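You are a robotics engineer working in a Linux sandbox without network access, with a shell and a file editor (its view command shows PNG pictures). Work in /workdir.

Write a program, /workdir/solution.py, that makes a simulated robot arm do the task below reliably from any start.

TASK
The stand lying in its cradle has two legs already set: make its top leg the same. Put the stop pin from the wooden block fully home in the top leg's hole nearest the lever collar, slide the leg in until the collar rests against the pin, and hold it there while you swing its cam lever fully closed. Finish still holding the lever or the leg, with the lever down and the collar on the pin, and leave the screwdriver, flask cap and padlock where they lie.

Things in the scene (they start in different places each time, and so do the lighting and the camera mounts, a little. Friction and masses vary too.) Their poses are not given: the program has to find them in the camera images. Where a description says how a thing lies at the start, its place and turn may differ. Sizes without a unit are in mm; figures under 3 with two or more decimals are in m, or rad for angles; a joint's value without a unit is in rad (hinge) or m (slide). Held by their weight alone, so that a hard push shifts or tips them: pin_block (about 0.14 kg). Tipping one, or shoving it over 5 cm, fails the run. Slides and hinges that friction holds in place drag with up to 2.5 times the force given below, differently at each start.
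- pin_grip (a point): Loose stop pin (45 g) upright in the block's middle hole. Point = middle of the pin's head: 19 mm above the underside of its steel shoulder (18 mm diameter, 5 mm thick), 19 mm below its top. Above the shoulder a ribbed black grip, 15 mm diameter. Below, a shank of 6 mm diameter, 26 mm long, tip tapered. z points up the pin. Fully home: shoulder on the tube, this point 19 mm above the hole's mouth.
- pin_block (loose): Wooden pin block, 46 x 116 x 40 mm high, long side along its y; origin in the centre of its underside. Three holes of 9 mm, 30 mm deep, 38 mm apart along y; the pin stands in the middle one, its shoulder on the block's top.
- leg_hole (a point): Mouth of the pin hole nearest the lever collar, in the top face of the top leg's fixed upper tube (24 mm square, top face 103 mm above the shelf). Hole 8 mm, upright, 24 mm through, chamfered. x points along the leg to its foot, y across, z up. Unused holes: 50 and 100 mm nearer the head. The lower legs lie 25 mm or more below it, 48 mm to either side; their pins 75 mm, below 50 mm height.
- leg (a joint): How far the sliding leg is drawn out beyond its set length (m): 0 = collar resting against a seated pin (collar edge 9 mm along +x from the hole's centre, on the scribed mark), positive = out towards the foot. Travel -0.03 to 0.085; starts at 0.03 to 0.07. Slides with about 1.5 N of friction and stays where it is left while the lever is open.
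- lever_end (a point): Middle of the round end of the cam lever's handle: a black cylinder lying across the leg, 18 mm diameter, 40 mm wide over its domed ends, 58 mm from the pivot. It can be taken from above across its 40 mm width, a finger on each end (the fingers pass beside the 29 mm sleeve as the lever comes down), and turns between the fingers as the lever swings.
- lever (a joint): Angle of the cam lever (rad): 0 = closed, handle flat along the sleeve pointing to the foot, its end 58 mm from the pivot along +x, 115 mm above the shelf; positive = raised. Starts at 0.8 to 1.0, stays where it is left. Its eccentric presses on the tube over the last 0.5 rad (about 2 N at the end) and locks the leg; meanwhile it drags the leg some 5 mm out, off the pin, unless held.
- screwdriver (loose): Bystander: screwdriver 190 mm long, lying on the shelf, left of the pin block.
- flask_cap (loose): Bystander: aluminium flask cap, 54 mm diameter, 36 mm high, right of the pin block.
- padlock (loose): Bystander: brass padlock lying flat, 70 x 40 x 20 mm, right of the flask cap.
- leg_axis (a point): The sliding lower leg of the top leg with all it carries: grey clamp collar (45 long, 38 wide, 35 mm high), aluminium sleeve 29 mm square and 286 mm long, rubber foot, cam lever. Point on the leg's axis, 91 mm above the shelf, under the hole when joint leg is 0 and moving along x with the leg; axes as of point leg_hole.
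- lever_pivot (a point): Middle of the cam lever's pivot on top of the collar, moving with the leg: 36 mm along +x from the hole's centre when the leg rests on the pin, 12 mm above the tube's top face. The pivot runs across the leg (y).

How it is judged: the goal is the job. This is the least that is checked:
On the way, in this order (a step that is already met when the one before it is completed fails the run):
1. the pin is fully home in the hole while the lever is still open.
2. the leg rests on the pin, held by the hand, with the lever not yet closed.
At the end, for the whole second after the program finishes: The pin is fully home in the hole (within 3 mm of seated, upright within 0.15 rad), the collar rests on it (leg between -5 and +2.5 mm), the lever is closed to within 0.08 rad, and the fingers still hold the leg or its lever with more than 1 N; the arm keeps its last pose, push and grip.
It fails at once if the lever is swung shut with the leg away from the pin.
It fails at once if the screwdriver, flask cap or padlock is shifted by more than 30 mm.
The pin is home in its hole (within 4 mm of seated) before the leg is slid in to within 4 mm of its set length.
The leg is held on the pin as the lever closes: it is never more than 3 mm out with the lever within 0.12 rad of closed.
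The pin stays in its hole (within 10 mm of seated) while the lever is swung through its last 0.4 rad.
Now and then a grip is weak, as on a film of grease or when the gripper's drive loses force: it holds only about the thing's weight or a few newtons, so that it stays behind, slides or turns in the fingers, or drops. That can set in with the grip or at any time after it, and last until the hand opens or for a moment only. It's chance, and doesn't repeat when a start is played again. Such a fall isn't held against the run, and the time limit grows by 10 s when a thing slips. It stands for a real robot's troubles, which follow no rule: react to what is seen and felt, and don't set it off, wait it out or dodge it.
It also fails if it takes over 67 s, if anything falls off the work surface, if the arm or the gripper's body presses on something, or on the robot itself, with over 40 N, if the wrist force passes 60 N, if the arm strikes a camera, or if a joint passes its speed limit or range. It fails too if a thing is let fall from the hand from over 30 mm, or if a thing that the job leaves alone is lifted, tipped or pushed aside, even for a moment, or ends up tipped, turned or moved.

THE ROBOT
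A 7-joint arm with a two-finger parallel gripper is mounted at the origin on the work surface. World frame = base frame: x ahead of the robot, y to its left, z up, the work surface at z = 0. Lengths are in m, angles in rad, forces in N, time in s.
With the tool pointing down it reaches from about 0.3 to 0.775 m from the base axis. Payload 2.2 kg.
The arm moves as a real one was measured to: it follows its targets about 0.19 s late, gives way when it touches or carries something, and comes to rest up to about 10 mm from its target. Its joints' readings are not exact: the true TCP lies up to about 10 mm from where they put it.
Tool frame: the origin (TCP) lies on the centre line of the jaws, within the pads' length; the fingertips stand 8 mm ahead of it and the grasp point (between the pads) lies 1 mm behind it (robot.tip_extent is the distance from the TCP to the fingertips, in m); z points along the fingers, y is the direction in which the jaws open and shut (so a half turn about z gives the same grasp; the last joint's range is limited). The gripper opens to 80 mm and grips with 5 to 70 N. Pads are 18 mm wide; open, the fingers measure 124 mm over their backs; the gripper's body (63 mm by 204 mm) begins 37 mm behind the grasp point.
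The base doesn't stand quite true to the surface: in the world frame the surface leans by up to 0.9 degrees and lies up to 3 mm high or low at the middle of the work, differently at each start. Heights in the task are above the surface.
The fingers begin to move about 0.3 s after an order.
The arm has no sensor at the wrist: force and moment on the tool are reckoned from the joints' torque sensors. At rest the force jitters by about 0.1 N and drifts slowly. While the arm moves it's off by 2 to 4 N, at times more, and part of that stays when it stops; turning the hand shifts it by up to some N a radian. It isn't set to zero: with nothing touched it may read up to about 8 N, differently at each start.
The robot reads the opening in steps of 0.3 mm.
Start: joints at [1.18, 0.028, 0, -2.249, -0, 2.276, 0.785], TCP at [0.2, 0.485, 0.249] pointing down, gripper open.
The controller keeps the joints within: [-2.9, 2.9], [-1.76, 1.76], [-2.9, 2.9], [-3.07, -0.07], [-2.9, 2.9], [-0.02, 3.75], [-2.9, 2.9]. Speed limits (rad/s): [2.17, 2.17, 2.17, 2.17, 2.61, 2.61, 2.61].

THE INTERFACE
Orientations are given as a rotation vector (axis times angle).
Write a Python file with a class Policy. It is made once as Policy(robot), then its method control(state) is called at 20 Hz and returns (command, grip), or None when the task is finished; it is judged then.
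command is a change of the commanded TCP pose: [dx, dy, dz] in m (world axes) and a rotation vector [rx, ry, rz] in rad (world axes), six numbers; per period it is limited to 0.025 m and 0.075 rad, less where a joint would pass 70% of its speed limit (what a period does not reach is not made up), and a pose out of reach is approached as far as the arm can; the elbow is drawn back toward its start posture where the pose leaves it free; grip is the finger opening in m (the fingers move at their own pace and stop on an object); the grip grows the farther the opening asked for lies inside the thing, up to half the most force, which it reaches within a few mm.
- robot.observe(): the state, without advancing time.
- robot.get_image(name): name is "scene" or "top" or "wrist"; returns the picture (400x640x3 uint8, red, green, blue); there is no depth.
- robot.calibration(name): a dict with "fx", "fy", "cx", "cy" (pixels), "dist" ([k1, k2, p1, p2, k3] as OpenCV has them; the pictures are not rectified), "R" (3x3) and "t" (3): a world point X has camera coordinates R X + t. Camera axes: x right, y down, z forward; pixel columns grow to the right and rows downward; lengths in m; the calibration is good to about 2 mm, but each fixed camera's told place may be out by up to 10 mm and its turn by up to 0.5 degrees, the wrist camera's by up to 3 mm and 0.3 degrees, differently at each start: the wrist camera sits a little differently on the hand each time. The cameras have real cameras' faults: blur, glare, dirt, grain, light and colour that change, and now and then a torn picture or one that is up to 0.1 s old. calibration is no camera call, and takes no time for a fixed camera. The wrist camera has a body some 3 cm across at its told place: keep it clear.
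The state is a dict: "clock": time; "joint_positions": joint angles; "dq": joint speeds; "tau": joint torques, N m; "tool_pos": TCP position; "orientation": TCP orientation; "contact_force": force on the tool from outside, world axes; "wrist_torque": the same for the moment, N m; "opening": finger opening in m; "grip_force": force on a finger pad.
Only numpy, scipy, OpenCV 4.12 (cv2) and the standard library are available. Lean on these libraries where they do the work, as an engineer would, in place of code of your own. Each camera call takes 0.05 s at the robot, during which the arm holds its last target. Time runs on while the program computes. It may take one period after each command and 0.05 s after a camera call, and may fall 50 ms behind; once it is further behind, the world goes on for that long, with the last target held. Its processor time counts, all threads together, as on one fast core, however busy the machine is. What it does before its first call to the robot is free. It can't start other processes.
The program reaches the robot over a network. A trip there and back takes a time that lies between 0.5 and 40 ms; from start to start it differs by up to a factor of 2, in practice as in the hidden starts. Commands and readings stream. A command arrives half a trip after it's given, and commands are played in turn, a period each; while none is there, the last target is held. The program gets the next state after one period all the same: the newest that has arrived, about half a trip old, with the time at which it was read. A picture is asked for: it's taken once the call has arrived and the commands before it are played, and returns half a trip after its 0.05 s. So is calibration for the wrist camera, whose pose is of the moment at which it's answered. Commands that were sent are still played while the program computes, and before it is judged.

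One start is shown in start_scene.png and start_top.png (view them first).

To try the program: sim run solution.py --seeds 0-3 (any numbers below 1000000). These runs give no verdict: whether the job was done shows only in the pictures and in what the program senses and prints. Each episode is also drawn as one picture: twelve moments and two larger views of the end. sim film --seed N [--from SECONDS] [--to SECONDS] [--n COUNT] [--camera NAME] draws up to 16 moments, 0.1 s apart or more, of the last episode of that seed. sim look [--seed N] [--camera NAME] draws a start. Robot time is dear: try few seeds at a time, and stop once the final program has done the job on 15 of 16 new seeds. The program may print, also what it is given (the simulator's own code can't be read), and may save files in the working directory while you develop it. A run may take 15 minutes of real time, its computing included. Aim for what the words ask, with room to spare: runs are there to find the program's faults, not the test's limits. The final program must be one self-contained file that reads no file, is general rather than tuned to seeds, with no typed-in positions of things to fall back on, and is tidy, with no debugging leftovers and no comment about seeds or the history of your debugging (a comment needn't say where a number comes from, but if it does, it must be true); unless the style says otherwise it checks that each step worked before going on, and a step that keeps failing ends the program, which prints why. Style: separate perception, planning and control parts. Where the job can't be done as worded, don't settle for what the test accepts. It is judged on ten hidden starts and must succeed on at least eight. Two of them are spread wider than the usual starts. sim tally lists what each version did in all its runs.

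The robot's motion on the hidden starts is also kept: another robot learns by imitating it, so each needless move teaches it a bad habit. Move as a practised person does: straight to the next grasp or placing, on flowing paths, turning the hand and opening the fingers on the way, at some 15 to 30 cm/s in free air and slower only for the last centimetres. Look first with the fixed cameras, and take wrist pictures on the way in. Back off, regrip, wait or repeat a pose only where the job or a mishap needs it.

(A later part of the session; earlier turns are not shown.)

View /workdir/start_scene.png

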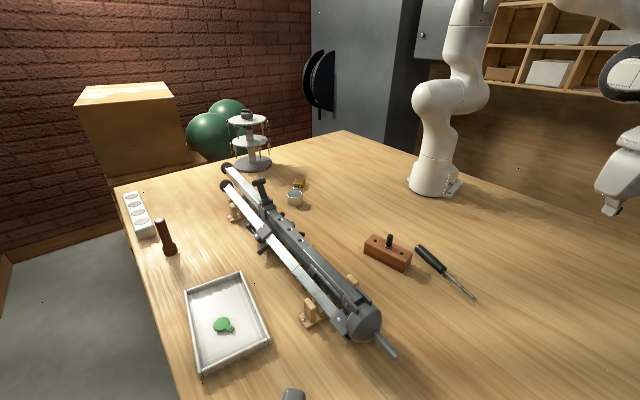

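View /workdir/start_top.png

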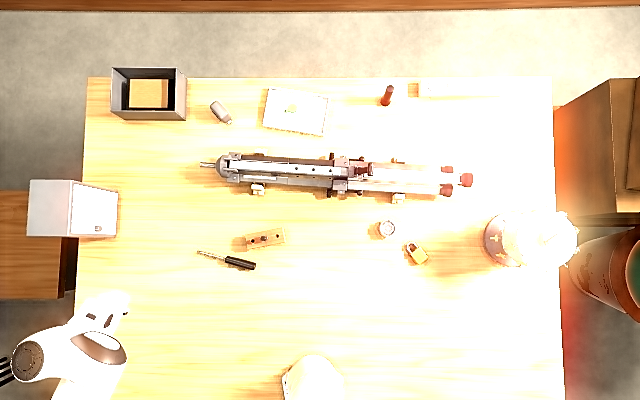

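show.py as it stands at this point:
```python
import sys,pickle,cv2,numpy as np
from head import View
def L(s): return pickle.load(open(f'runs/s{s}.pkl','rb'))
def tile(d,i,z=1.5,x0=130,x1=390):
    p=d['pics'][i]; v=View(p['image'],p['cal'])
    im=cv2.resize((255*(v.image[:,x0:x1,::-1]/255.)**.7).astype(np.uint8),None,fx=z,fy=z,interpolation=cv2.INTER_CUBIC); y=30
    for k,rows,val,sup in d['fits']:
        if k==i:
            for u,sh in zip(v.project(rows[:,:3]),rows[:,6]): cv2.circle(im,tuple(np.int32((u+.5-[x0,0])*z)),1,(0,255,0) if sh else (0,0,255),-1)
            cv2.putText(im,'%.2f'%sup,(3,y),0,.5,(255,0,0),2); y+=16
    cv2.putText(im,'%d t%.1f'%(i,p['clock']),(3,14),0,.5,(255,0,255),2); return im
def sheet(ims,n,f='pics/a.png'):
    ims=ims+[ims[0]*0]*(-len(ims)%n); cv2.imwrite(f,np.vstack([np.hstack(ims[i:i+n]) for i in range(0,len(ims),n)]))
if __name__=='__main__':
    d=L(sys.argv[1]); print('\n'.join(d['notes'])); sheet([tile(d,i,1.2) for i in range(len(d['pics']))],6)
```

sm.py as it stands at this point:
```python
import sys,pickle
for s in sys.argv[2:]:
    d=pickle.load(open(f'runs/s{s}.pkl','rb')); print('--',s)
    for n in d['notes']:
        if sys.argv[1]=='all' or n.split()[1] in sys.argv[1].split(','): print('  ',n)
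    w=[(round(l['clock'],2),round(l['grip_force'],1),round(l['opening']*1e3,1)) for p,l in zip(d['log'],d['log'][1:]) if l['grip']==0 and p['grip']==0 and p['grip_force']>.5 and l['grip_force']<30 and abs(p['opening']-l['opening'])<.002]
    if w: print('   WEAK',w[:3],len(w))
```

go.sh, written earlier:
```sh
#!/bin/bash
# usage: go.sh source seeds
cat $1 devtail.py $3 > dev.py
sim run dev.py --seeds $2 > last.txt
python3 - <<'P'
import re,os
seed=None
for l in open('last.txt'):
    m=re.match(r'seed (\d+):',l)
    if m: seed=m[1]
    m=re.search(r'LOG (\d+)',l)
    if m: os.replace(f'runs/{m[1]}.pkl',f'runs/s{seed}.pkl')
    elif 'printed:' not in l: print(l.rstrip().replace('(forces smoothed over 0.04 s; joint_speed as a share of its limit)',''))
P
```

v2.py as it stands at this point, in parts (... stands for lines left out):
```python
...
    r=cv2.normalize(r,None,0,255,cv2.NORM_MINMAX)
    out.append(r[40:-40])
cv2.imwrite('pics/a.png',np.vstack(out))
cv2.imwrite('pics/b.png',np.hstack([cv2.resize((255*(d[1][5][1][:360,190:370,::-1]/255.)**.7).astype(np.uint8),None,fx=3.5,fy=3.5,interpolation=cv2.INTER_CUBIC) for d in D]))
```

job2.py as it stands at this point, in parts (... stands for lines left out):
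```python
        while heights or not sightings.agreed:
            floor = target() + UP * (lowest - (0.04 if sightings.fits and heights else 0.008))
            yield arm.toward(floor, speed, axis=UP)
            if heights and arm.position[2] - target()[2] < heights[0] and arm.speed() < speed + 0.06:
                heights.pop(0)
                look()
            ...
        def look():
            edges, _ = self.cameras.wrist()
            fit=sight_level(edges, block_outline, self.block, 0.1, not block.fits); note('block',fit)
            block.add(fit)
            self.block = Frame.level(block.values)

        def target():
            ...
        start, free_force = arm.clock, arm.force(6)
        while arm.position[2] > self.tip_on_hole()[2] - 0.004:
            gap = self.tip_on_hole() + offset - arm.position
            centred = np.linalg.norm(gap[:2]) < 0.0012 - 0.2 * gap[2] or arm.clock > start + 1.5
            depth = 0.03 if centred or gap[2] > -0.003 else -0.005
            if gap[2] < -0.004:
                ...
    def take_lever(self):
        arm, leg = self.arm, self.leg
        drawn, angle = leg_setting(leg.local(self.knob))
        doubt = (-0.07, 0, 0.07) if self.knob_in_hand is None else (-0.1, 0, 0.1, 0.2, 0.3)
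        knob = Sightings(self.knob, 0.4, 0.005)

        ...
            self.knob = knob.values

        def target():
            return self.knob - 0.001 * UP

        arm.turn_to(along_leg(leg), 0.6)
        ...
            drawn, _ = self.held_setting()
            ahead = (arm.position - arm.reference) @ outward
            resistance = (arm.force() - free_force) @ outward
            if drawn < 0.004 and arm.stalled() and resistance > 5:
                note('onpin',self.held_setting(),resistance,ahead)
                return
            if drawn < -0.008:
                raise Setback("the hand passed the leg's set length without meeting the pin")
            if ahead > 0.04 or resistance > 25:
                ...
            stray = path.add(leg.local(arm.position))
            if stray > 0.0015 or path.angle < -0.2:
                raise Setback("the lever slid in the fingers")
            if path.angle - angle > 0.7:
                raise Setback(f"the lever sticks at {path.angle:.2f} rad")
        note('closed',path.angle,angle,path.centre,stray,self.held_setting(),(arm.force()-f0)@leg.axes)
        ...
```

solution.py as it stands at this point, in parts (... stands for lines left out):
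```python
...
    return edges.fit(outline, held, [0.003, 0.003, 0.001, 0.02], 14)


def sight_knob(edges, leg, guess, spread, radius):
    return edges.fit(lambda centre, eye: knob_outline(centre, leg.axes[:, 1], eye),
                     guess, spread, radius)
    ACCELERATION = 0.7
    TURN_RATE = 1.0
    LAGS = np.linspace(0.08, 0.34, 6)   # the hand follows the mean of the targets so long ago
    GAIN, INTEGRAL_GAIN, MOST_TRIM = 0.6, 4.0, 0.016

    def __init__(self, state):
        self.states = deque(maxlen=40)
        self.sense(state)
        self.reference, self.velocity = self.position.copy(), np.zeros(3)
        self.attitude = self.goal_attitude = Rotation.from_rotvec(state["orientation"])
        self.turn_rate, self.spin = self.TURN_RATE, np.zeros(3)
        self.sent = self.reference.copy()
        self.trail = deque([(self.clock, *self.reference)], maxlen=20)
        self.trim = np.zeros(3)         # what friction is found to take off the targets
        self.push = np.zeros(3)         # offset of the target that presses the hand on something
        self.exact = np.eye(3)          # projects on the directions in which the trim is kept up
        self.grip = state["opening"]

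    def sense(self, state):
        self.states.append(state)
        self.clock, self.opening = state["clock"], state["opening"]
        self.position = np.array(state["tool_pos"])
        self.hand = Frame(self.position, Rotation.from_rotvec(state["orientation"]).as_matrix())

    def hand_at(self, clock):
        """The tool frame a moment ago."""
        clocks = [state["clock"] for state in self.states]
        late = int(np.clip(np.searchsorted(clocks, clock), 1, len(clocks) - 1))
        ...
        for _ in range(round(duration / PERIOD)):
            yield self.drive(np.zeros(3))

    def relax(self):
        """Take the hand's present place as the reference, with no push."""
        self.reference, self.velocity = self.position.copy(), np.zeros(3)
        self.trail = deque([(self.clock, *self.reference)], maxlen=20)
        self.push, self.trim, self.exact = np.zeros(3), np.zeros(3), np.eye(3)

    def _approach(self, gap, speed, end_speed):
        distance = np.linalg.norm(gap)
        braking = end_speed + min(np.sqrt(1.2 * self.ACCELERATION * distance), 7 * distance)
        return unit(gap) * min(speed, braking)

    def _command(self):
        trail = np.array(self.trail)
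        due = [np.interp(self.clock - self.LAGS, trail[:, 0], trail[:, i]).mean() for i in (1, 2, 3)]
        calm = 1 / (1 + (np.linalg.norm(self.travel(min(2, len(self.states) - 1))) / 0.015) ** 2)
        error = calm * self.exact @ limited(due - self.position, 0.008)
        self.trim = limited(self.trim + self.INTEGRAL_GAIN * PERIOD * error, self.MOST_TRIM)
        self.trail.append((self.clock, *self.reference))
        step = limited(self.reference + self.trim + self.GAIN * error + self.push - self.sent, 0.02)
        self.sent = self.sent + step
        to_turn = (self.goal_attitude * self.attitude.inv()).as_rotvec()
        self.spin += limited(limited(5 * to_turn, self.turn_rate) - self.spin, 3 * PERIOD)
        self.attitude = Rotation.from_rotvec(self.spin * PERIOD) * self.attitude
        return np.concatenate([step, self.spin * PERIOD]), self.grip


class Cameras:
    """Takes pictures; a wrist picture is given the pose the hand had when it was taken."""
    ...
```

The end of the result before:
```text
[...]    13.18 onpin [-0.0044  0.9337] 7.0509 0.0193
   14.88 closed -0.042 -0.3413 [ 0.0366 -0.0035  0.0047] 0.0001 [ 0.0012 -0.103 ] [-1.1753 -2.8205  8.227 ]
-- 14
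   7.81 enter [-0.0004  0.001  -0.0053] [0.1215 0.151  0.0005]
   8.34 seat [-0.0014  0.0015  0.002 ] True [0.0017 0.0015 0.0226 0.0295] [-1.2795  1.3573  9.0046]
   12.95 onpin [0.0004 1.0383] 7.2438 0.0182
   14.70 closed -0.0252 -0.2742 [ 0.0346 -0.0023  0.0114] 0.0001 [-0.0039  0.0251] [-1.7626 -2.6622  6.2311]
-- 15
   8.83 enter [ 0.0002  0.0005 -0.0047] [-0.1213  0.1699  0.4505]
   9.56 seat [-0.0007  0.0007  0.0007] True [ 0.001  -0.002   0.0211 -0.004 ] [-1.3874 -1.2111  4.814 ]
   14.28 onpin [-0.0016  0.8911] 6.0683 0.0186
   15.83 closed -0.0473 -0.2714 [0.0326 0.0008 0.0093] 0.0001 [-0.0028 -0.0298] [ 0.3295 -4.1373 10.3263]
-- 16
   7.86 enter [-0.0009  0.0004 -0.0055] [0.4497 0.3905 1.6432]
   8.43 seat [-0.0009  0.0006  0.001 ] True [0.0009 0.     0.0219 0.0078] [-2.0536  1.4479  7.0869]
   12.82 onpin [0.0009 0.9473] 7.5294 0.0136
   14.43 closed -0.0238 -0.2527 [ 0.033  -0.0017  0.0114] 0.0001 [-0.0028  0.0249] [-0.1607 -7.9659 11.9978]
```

```bash
cd /workdir; python3 show.py 11; cat > plot.py <<'E'
import sys
from show import *
from head import *
def chart(t,Y,lo,hi,name,W=1900,H=230):
    im=np.full((H,W,3),255,np.uint8); T=t[-1]
    for k in range(int(T)+1): cv2.line(im,(int(k/T*W),0),(int(k/T*W),H),(225,)*3); cv2.putText(im,str(k),(int(k/T*W),H-3),0,.4,(0,0,0))
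    for y in np.linspace(lo,hi,7): cv2.line(im,(0,int((hi-y)/(hi-lo)*H)),(W,int((hi-y)/(hi-lo)*H)),(225,)*3); cv2.putText(im,'%g'%round(y,2),(0,int((hi-y)/(hi-lo)*H)+10),0,.4,(0,0,0))
    for y,c in zip(np.atleast_2d(Y),[(0,0,255),(0,160,0),(255,0,0),(0,0,0)]): cv2.polylines(im,[np.int32(np.c_[t/T*W,np.clip((hi-y)/(hi-lo)*H,-5,H+5)])],False,c,1,cv2.LINE_AA)
    cv2.putText(im,name,(50,15),0,.6,(0,0,0)); return im
out=[]
for s in sys.argv[1:]:
    d=L(s); lg=d['log']; t=np.array([l['clock'] for l in lg]); leg=Frame.level([f[2] for f in d['fits'] if len(f[1])==len(TUBE_FACE)][-1])
    P=leg.local(np.array([l['tool_pos'] for l in lg])); V=np.gradient(P,t,axis=0)
    out+=[chart(t,P.T*1e3,-100,200,f'{s} pos'),chart(t,np.vstack([V.T,np.linalg.norm(V,axis=1)])*100,-15,30,'vel'),chart(t,np.vstack([(np.array([l['contact_force']-lg[0]['contact_force'] for l in lg])@leg.axes).T,[l['opening']*300 for l in lg]]),-10,20,'force')]
cv2.imwrite('pics/b.png',np.vstack(out))
E
python3 plot.py 12 14
```

View /workdir/pics/a.png

View /workdir/pics/b.png

```text
2.69 block [ 0.4262  0.0176  0.0387 -1.0816] 0.76
2.87 block [ 0.4267  0.0184  0.039  -1.0816] 0.71
3.15 block [ 0.4261  0.0183  0.0372 -1.0879] 0.63
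4.50 grasp [-0.0004 -0.001  -0.0014] 0.0142 35.0001
5.33 held [ 0.0006  0.001   0.0206 -0.0003]
6.66 tube [ 0.5819 -0.057   0.1062 -1.7774] 0.79
6.66 held [ 0.0007  0.001   0.0206 -0.0034]
6.79 tube [ 0.5824 -0.057   0.106  -1.7761] 0.77
6.79 held [ 0.0008  0.0011  0.0206 -0.0066]
7.17 tube [ 0.5822 -0.0577  0.1045 -1.7773] 0.70
7.17 held [ 0.0008  0.001   0.0206 -0.0103]
8.28 enter [-0.0013  0.0016 -0.0022] [-0.1825 -1.6349  6.2479]
9.00 seat [-0.0001  0.0001 -0.0014] True [ 0.0008  0.0011  0.0205 -0.0102] [-5.7152  0.2274  7.4473]
10.68 knob [ 0.5569 -0.1612  0.1629] 0.57 [ 0.1068 -0.0035  0.0576]
10.97 knob [ 0.5573 -0.1597  0.1629] 0.55 [ 0.1052 -0.0034  0.0576]
11.14 knob [ 0.5566 -0.1637  0.1598] 0.49 [ 0.1093 -0.0033  0.0545]
12.24 grasp [ 0.0001  0.0014 -0.0035] 0.0377 34.3372
12.24 slide [0.0338 0.8622]
13.69 onpin [-0.0056  0.9143] 6.9207 0.0197
15.34 closed -0.0931 -0.3232 [ 0.0348 -0.0037  0.0047] 0.0002 [-0.0011 -0.1421] [-2.9117 -4.1612 17.5492]
```

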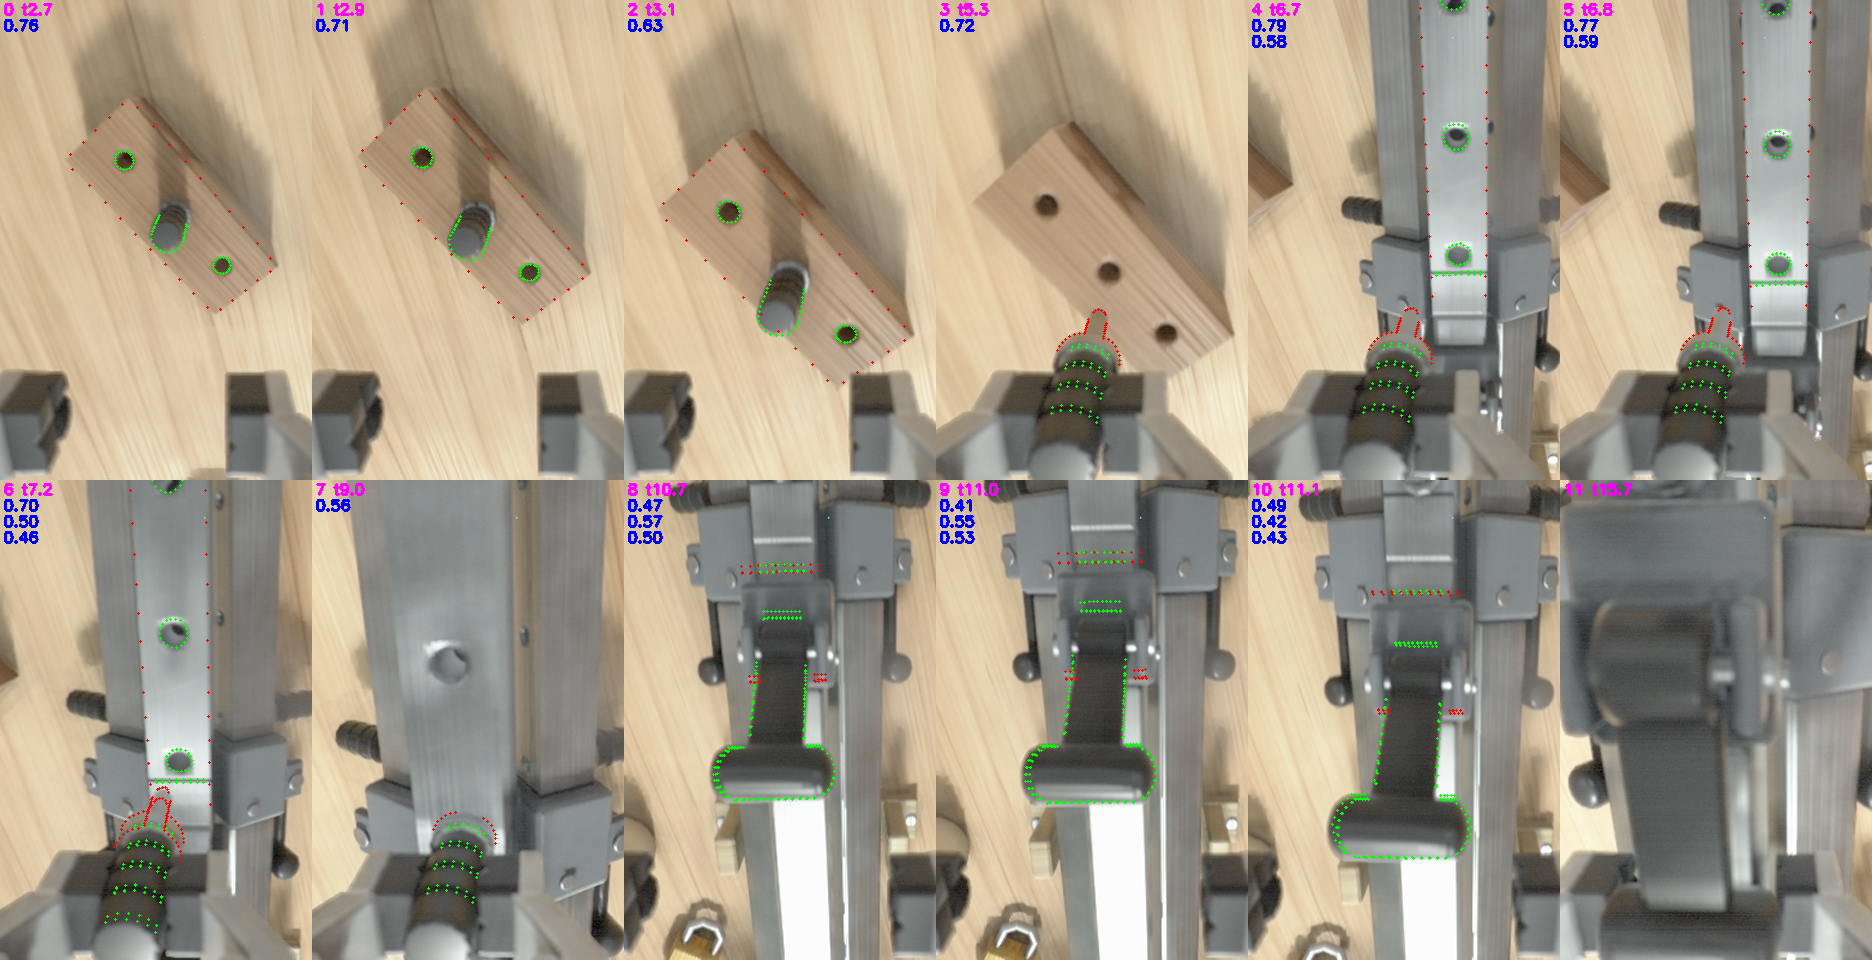

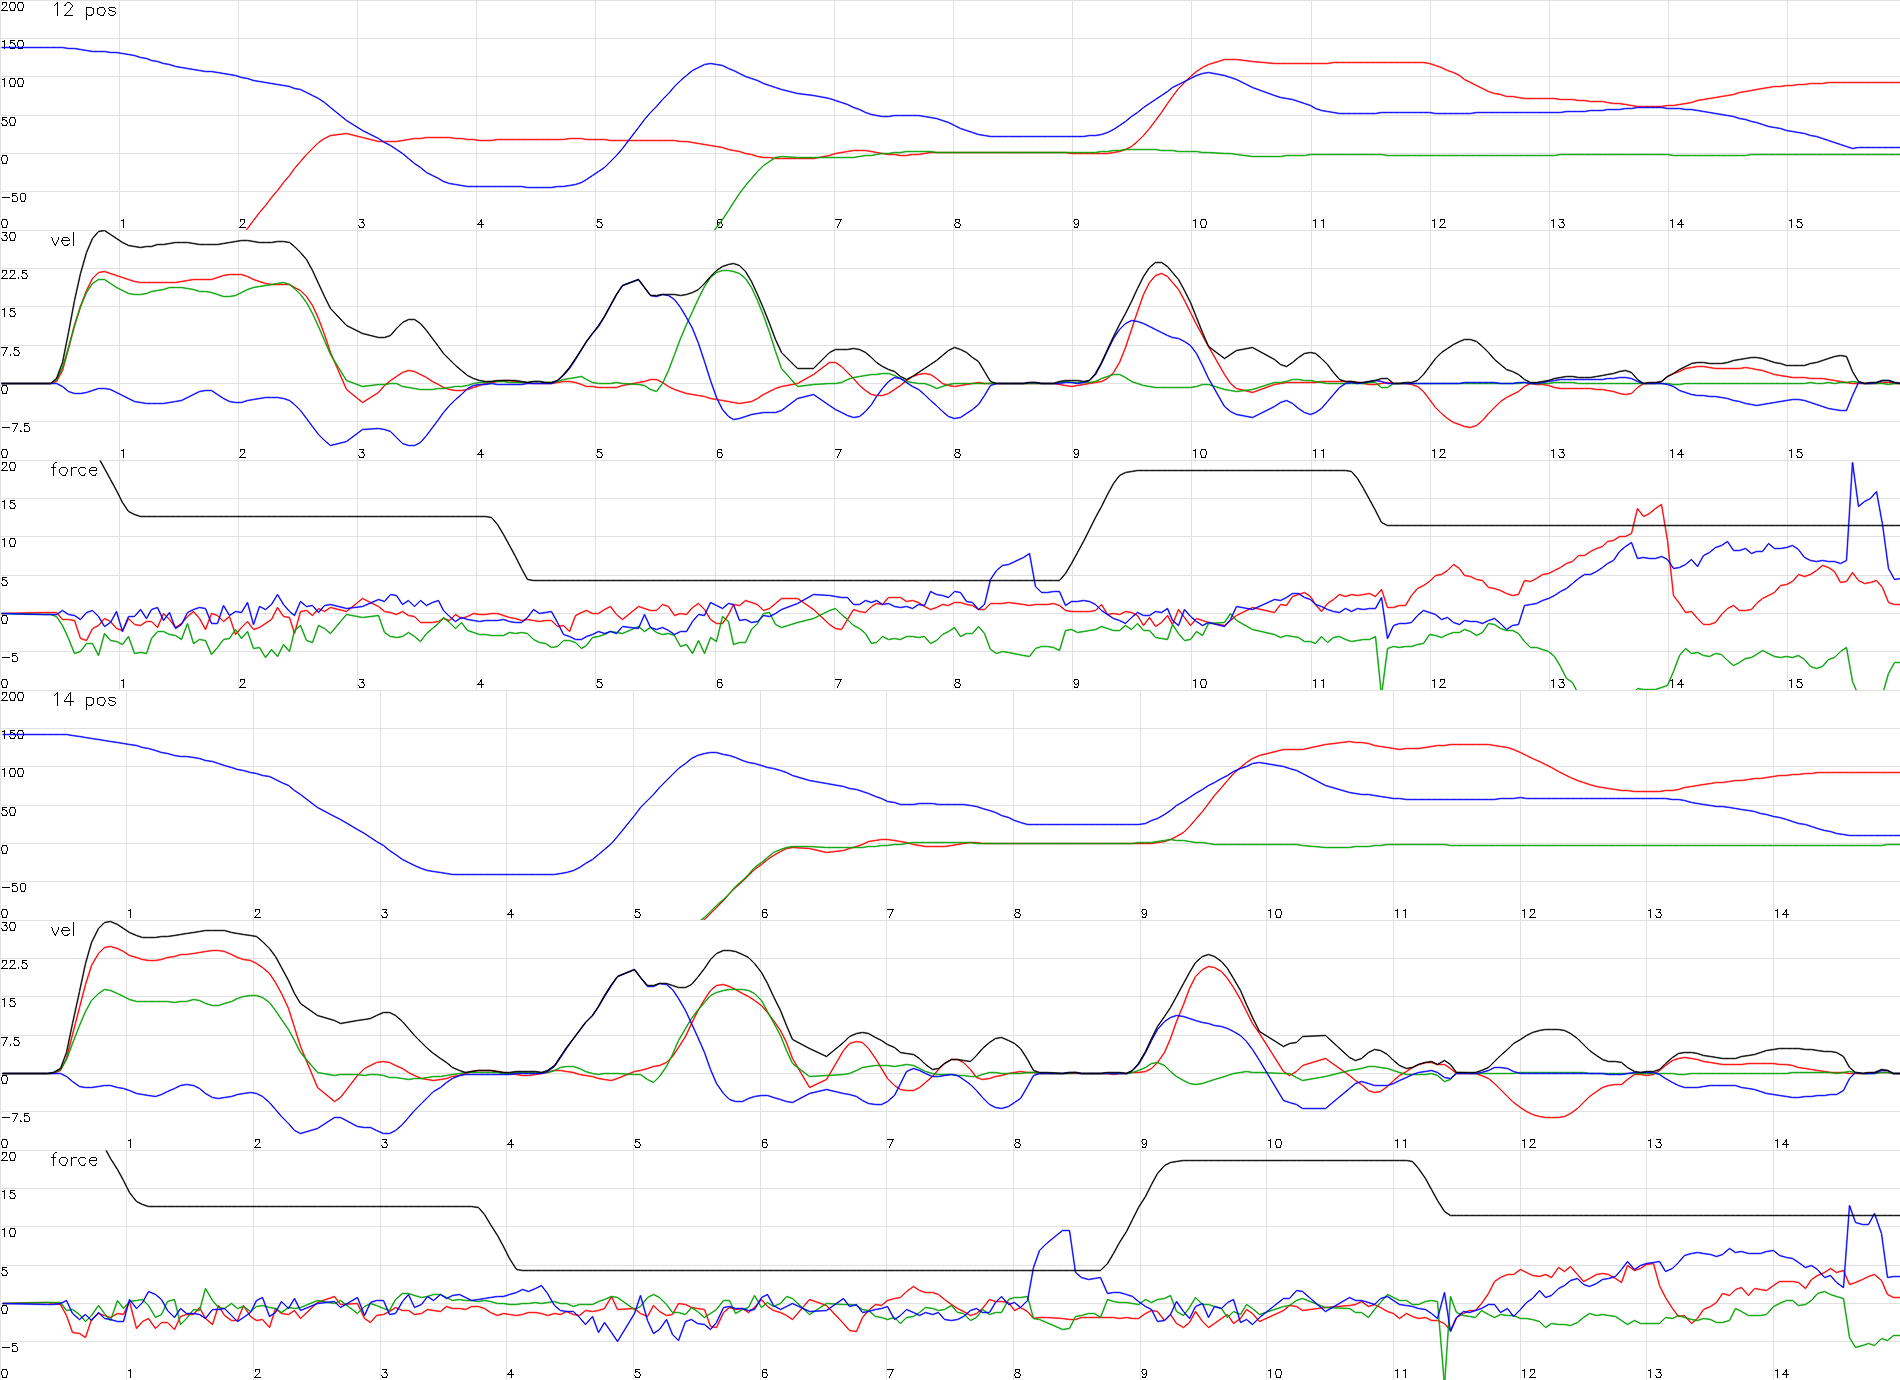

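```bash
cd /workdir; python3 - <<'E'
s=open('head.py').read()
def rep(a,b,new):
    global s
    i=s.index(a); j=s.index(b,i); s=s[:i]+new+s[j:]
rep('    GAIN, INTEGRAL_GAIN','    def __init__(self, state)','''    MOST_TRIM = 0.014
    # The following act on outward, sideways and upward parts, as seen from the base. The target
    # leads the reference for the direction of travel (dry friction), for the velocity (the arm
    # is slower to reach out) and for the acceleration (it tends to overshoot).
    FRICTION = np.array([[0.004, 0, -0.005], [0, 0.001, 0], [-0.001, 0, 0.0055]])
    DRAG = np.array([[0.06, 0, 0], [0, 0, 0], [-0.04, 0, 0]])
    INERTIA = np.array([0.004, 0.009, 0.008])
    GAIN, INTEGRAL_GAIN = np.array([0.6, 0.0, 0.4]), np.array([3.5, 2.0, 2.5])

''')
rep('    def _command(self)','        step = limited(target','''    def _command(self):
        base = rot_z(np.arctan2(self.position[1], self.position[0]))
        trail = np.array(self.trail)
        due = [np.interp(self.clock - self.LAGS, trail[:, 0], part).mean() for part in trail.T[1:]]
        self.trail.append((self.clock, *self.reference))
        error = limited(due - self.position, 0.008) @ self.exact @ base
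        error /= 1 + (self.speed() / 0.15) ** 2
        self.trim = limited(self.trim + PERIOD * self.exact @ base @ (self.INTEGRAL_GAIN * error),
                            self.MOST_TRIM)
        share = min(np.linalg.norm(self.velocity) / 0.04, 0.6)
        self.heading = self.heading + share * (unit(self.velocity) - self.heading)
        lead = (self.FRICTION @ (self.heading @ base) + self.DRAG @ (self.velocity @ base)
                + self.INERTIA * (self.acceleration @ base) + self.GAIN * error)
        target = self.reference + base @ lead + self.trim + self.push
''')
s=s.replace("        self.velocity += limited(velocity - self.velocity, self.ACCELERATION * span)\n","        change = limited(velocity - self.velocity, self.ACCELERATION * span)\n        self.velocity = self.velocity + change\n        self.acceleration = (self.acceleration + change / span) / 2\n")
s=s.replace("        self.velocity, self.reference = (point - self.reference) / PERIOD, point\n","        self.velocity, self.reference = (point - self.reference) / PERIOD, point\n        self.acceleration = np.zeros(3)\n")
rep('        self.reference, self.velocity = self.position.copy(), np.zeros(3)\n        self.attitude','    def sense','''        self.attitude = self.goal_attitude = Rotation.from_rotvec(state["orientation"])
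        self.turn_rate, self.spin = self.TURN_RATE, np.zeros(3)
        self.sent = self.position.copy()
        self.grip = state["opening"]
        self.relax()

    def relax(self):
        """Take the hand's present place as the reference, at rest and with no push."""
        self.reference = self.position.copy()
        self.velocity, self.acceleration = np.zeros((2, 3))
        self.trail = deque([(self.clock, *self.reference)], maxlen=20)
        self.heading = np.zeros(3)      # direction of the latest travel
        self.trim = np.zeros(3)         # what the hand is found to miss its targets by
        self.push = np.zeros(3)         # offset of the target that presses the hand on something
        self.exact = np.eye(3)          # projects on the directions in which misses are made up

''')
i=s.rindex('    def relax(self)'); j=s.index('    def _approach'); s=s[:i]+s[j:]
s=s.replace("7 * distance)","6 * distance)").replace("LEG_PRESS = 0.012 ","LEG_PRESS = 0.014 ")
s=s.replace('def sight_knob(','''def pin_stands_at(edges, mouth):
    """Whether the pin stands, fully home, in the hole with this mouth."""
    fit = edges.fit(lambda base, eye: head_outline(base, UP, eye), mouth, [0.002, 0.002, 0.001], 6)
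    return fit.support > 0.45


def sight_knob(''')
open('head.py','w').write(s)

s=open('job2.py').read()
s=s.replace("(-0.07, 0, 0.07) if","(-0.07, 0, 0.07, 0.14) if")
s=s.replace("return self.knob - 0.001 * UP","return self.knob")
s=s.replace("arm.speed() < speed + 0.06:","arm.speed() < speed + 0.12:")
s=s.replace("0.0012 - 0.2 * gap[2]","0.0015 - 0.25 * gap[2]")
s=s.replace("if drawn < 0.004 and arm.stalled()","if drawn < 0.008 and arm.stalled()").replace("if drawn < -0.008:","if drawn < -0.011:")
s=s.replace("""            if path.angle - angle > 0.7:""","""            if path.angle < 0.45 and path.centre[0] > PIVOT[0] + 0.005:
                raise Setback("the leg is not on the pin")
            if path.angle - angle > 0.7:""")
s=s.replace("""            block.add(fit)
""","""            note('stands',pin_stands_at(edges, fit.values[:3]),_L['fits'][-1][3])
            if pin_stands_at(edges, fit.values[:3]):
                block.add(fit)
""")
open('job2.py','w').write(s)
E
cat > inspect_tail.py <<'E'
_run=Job.run
def run(self):
    yield from _run(self)
    note('inspect')
    yield from self.release(.062); a=self.arm
    yield from a.glide(a.reference+.07*UP,.2,.02)
    yield from a.glide(self.leg.world([.09,-.02,.08]),.2); yield from a.hold(.5); self.cameras.wrist()
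    yield from a.glide(self.leg.world([.0,0,.1]),.2); yield from a.hold(.5); e,_=self.cameras.wrist()
    note('stands',pin_stands_at(e,self.leg.origin),_L['fits'][-1][3])
    note('stands-empty',pin_stands_at(e,self.leg.world([-.05,0,0])),_L['fits'][-1][3])
Job.run=run
E
cat head.py job2.py > v2s.py; ./go.sh v2s.py 17-22 inspect_tail.py| grep -v drawn; python3 sm.py stands,stands-empty,grasp,enter,seat,onpin,closed {17..22}; python3 plot.py 17 18; python3 - <<'E'
from show import *
ims=[]
for k in (-2,-1):
  for s in range(17,23):
    d=L(s); ims.append(tile(d,len(d['pics'])+k,1.8,195,370))
sheet(ims,6)
E
```

View /workdir/pics/a.png

View /workdir/pics/b.png

```text
seed 17: ran (20.67 s, 0.41 s of it while the program computed)
  peaks : {'wrist_N': 17.14, 'joint_speed': 0.63}
seed 18: ran (20.11 s, 0.41 s of it while the program computed)
  peaks : {'wrist_N': 16.91, 'joint_speed': 0.33}
seed 19: ran (19.62 s, 0.35 s of it while the program computed)
  peaks : {'wrist_N': 17.57, 'joint_speed': 0.38}
seed 20: ran (21.28 s, 0.39 s of it while the program computed)
  peaks : {'wrist_N': 15.97, 'joint_speed': 0.36}
seed 21: ran (20.39 s, 0.33 s of it while the program computed)
  peaks : {'wrist_N': 17.02, 'joint_speed': 0.45}
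seed 22: ran (20.92 s, 0.33 s of it while the program computed)
  peaks : {'wrist_N': 17.61, 'joint_speed': 0.34}
6 run
-- 17
   2.77 stands True 0.8462
   2.91 stands True 0.8077
   3.19 stands True 0.7582
   4.59 grasp [ 0.0015 -0.0008 -0.0028] 0.0142 34.9951
   7.84 enter [-0.0005  0.0006 -0.005 ] [-2.1302 -0.4463  2.3836]
   8.47 seat [-0.0009  0.0008  0.0019] True [0.0016 0.     0.0193 0.0145] [-4.9241 -0.4045 11.7812]
   11.79 grasp [ 0.0012  0.0001 -0.0048] 0.0382 34.9998
   13.69 onpin [-0.001   1.0726] 12.7471 0.0296
   15.54 closed -0.0417 -0.3149 [ 0.0354 -0.0022  0.008 ] 0.0003 [-0.002  -0.0286] [-9.0402 -3.7291  9.732 ]
   19.35 stands False 0.4245
   19.35 stands-empty False 0.1262
-- 18
   2.54 stands True 0.8846
   2.68 stands True 0.7308
   2.98 stands True 0.6154
   4.38 grasp [-0.0004 -0.0014 -0.0017] 0.0142 34.9786
   7.57 enter [ 0.0008  0.0005 -0.0046] [-0.4121 -0.8075 -0.5665]
   8.32 seat [-0.0005  0.0009  0.0007] True [ 0.0007  0.0009  0.0205 -0.0068] [-4.7947 -0.1365  8.2636]
   11.55 grasp [ 0.0019  0.0017 -0.0047] 0.0382 34.9997
   13.10 onpin [0.0038 1.1181] 7.6813 0.0168
   14.95 closed -0.0441 -0.2694 [ 0.032  -0.0027  0.0132] 0.0001 [-0.0058  0.0572] [ 0.5933 -6.6608  7.6574]
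   18.79 stands False 0.4007
   18.79 stands-empty False 0.2312
-- 19
   2.58 stands True 1.0
   2.81 stands True 0.8846
   3.08 stands True 0.8462
   4.38 grasp [-0.0006 -0.0009 -0.0008] 0.0142 34.9602
   7.62 enter [-0.0006 -0.     -0.0042] [-0.9965 -1.7042  0.427 ]
   8.35 seat [-0.0011  0.0002  0.0018] True [ 0.0003 -0.0009  0.0212 -0.0103] [-5.8725 -0.2103  6.0791]
   11.49 grasp [-0.0004 -0.0001 -0.0015] 0.0382 35.0001
   12.74 onpin [0.0015 1.0632] 6.61 0.0158
   14.54 closed -0.0447 -0.2868 [ 0.0333 -0.0013  0.0127] 0.0001 [-0.0023 -0.0063] [ 0.3473 -9.463  14.1929]
   18.32 stands True 0.4919
   18.32 stands-empty False 0.3699
-- 20
   2.88 stands True 0.8462
   3.03 stands True 0.9231
   3.33 stands True 0.6923
   4.72 grasp [-0.0005 -0.0004 -0.0024] 0.0142 34.9238
   7.96 enter [-0.0011 -0.0002 -0.0051] [0.842  0.5345 0.6439]
   8.80 seat [-0.0008  0.0006 -0.0004] True [0.0007 0.0005 0.0283 0.0062] [-1.9466 -0.4987  4.6582]
   12.13 grasp [ 0.0003  0.0009 -0.0045] 0.0382 34.9998
   14.23 onpin [0.0003 1.1428] 10.7808 0.0299
   16.13 closed -0.02 -0.2822 [ 0.0332 -0.0029  0.0095] 0.0003 [-0.0033  0.0151] [-4.6247 -1.6384 11.4422]
   19.97 stands False 0.3037
   19.97 stands-empty False 0.3327
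   WEAK [(5.12, 19.6, 14.5), (5.17, 5.3, 14.7), (5.22, 4.3, 14.7)] 3
-- 21
   2.83 stands True 0.9615
   3.00 stands True 1.0
   3.28 stands True 0.9656
   4.63 grasp [-0.0008 -0.0002 -0.0015] 0.0142 34.993
   7.89 enter [-0.0009 -0.0013 -0.0044] [-0.2678  1.6917  1.5789]
   8.77 seat [-0.0015 -0.0001  0.0018] True [0.0006 0.0004 0.0207 0.0144] [-4.5161  0.9451  5.1344]
   11.95 grasp [ 0.0001  0.0001 -0.002 ] 0.0382 35.0002
   13.55 onpin [-0.0024  1.0235] 6.4631 0.0203
   15.30 closed -0.028 -0.289 [ 0.0354 -0.0032  0.009 ] 0.0001 [-0.0006 -0.0463] [ -0.5551 -11.02    14.2399]
   19.08 stands True 0.5762
   19.08 stands-empty False 0.3368
-- 22
   2.52 stands True 0.8077
   2.73 stands True 0.8846
   2.97 stands True 0.7571
   4.42 grasp [-0.0011 -0.0014 -0.0023] 0.0142 34.9911
   7.80 enter [-0.0011  0.0003 -0.0047] [-0.361   2.3042 -0.1343]
   9.19 seat [-0.002   0.0008  0.004 ] True [0.0015 0.0011 0.0202 0.0128] [-7.1235  0.6145 16.0567]
   12.47 grasp [ 0.0011  0.0005 -0.003 ] 0.0382 35.0001
   14.03 onpin [-0.0026  1.0401] 5.1635 0.0226
   15.78 closed -0.0306 -0.2724 [ 0.0351 -0.0037  0.0087] 0.0001 [-0.0019 -0.037 ] [-0.3022 -4.9833 11.1909]
   19.61 stands False 0.3764
   19.61 stands-empty False 0.0452
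   WEAK [(4.52, 26.2, 14.2), (4.57, 4.6, 14.7), (4.62, 2.1, 14.7)] 4
```

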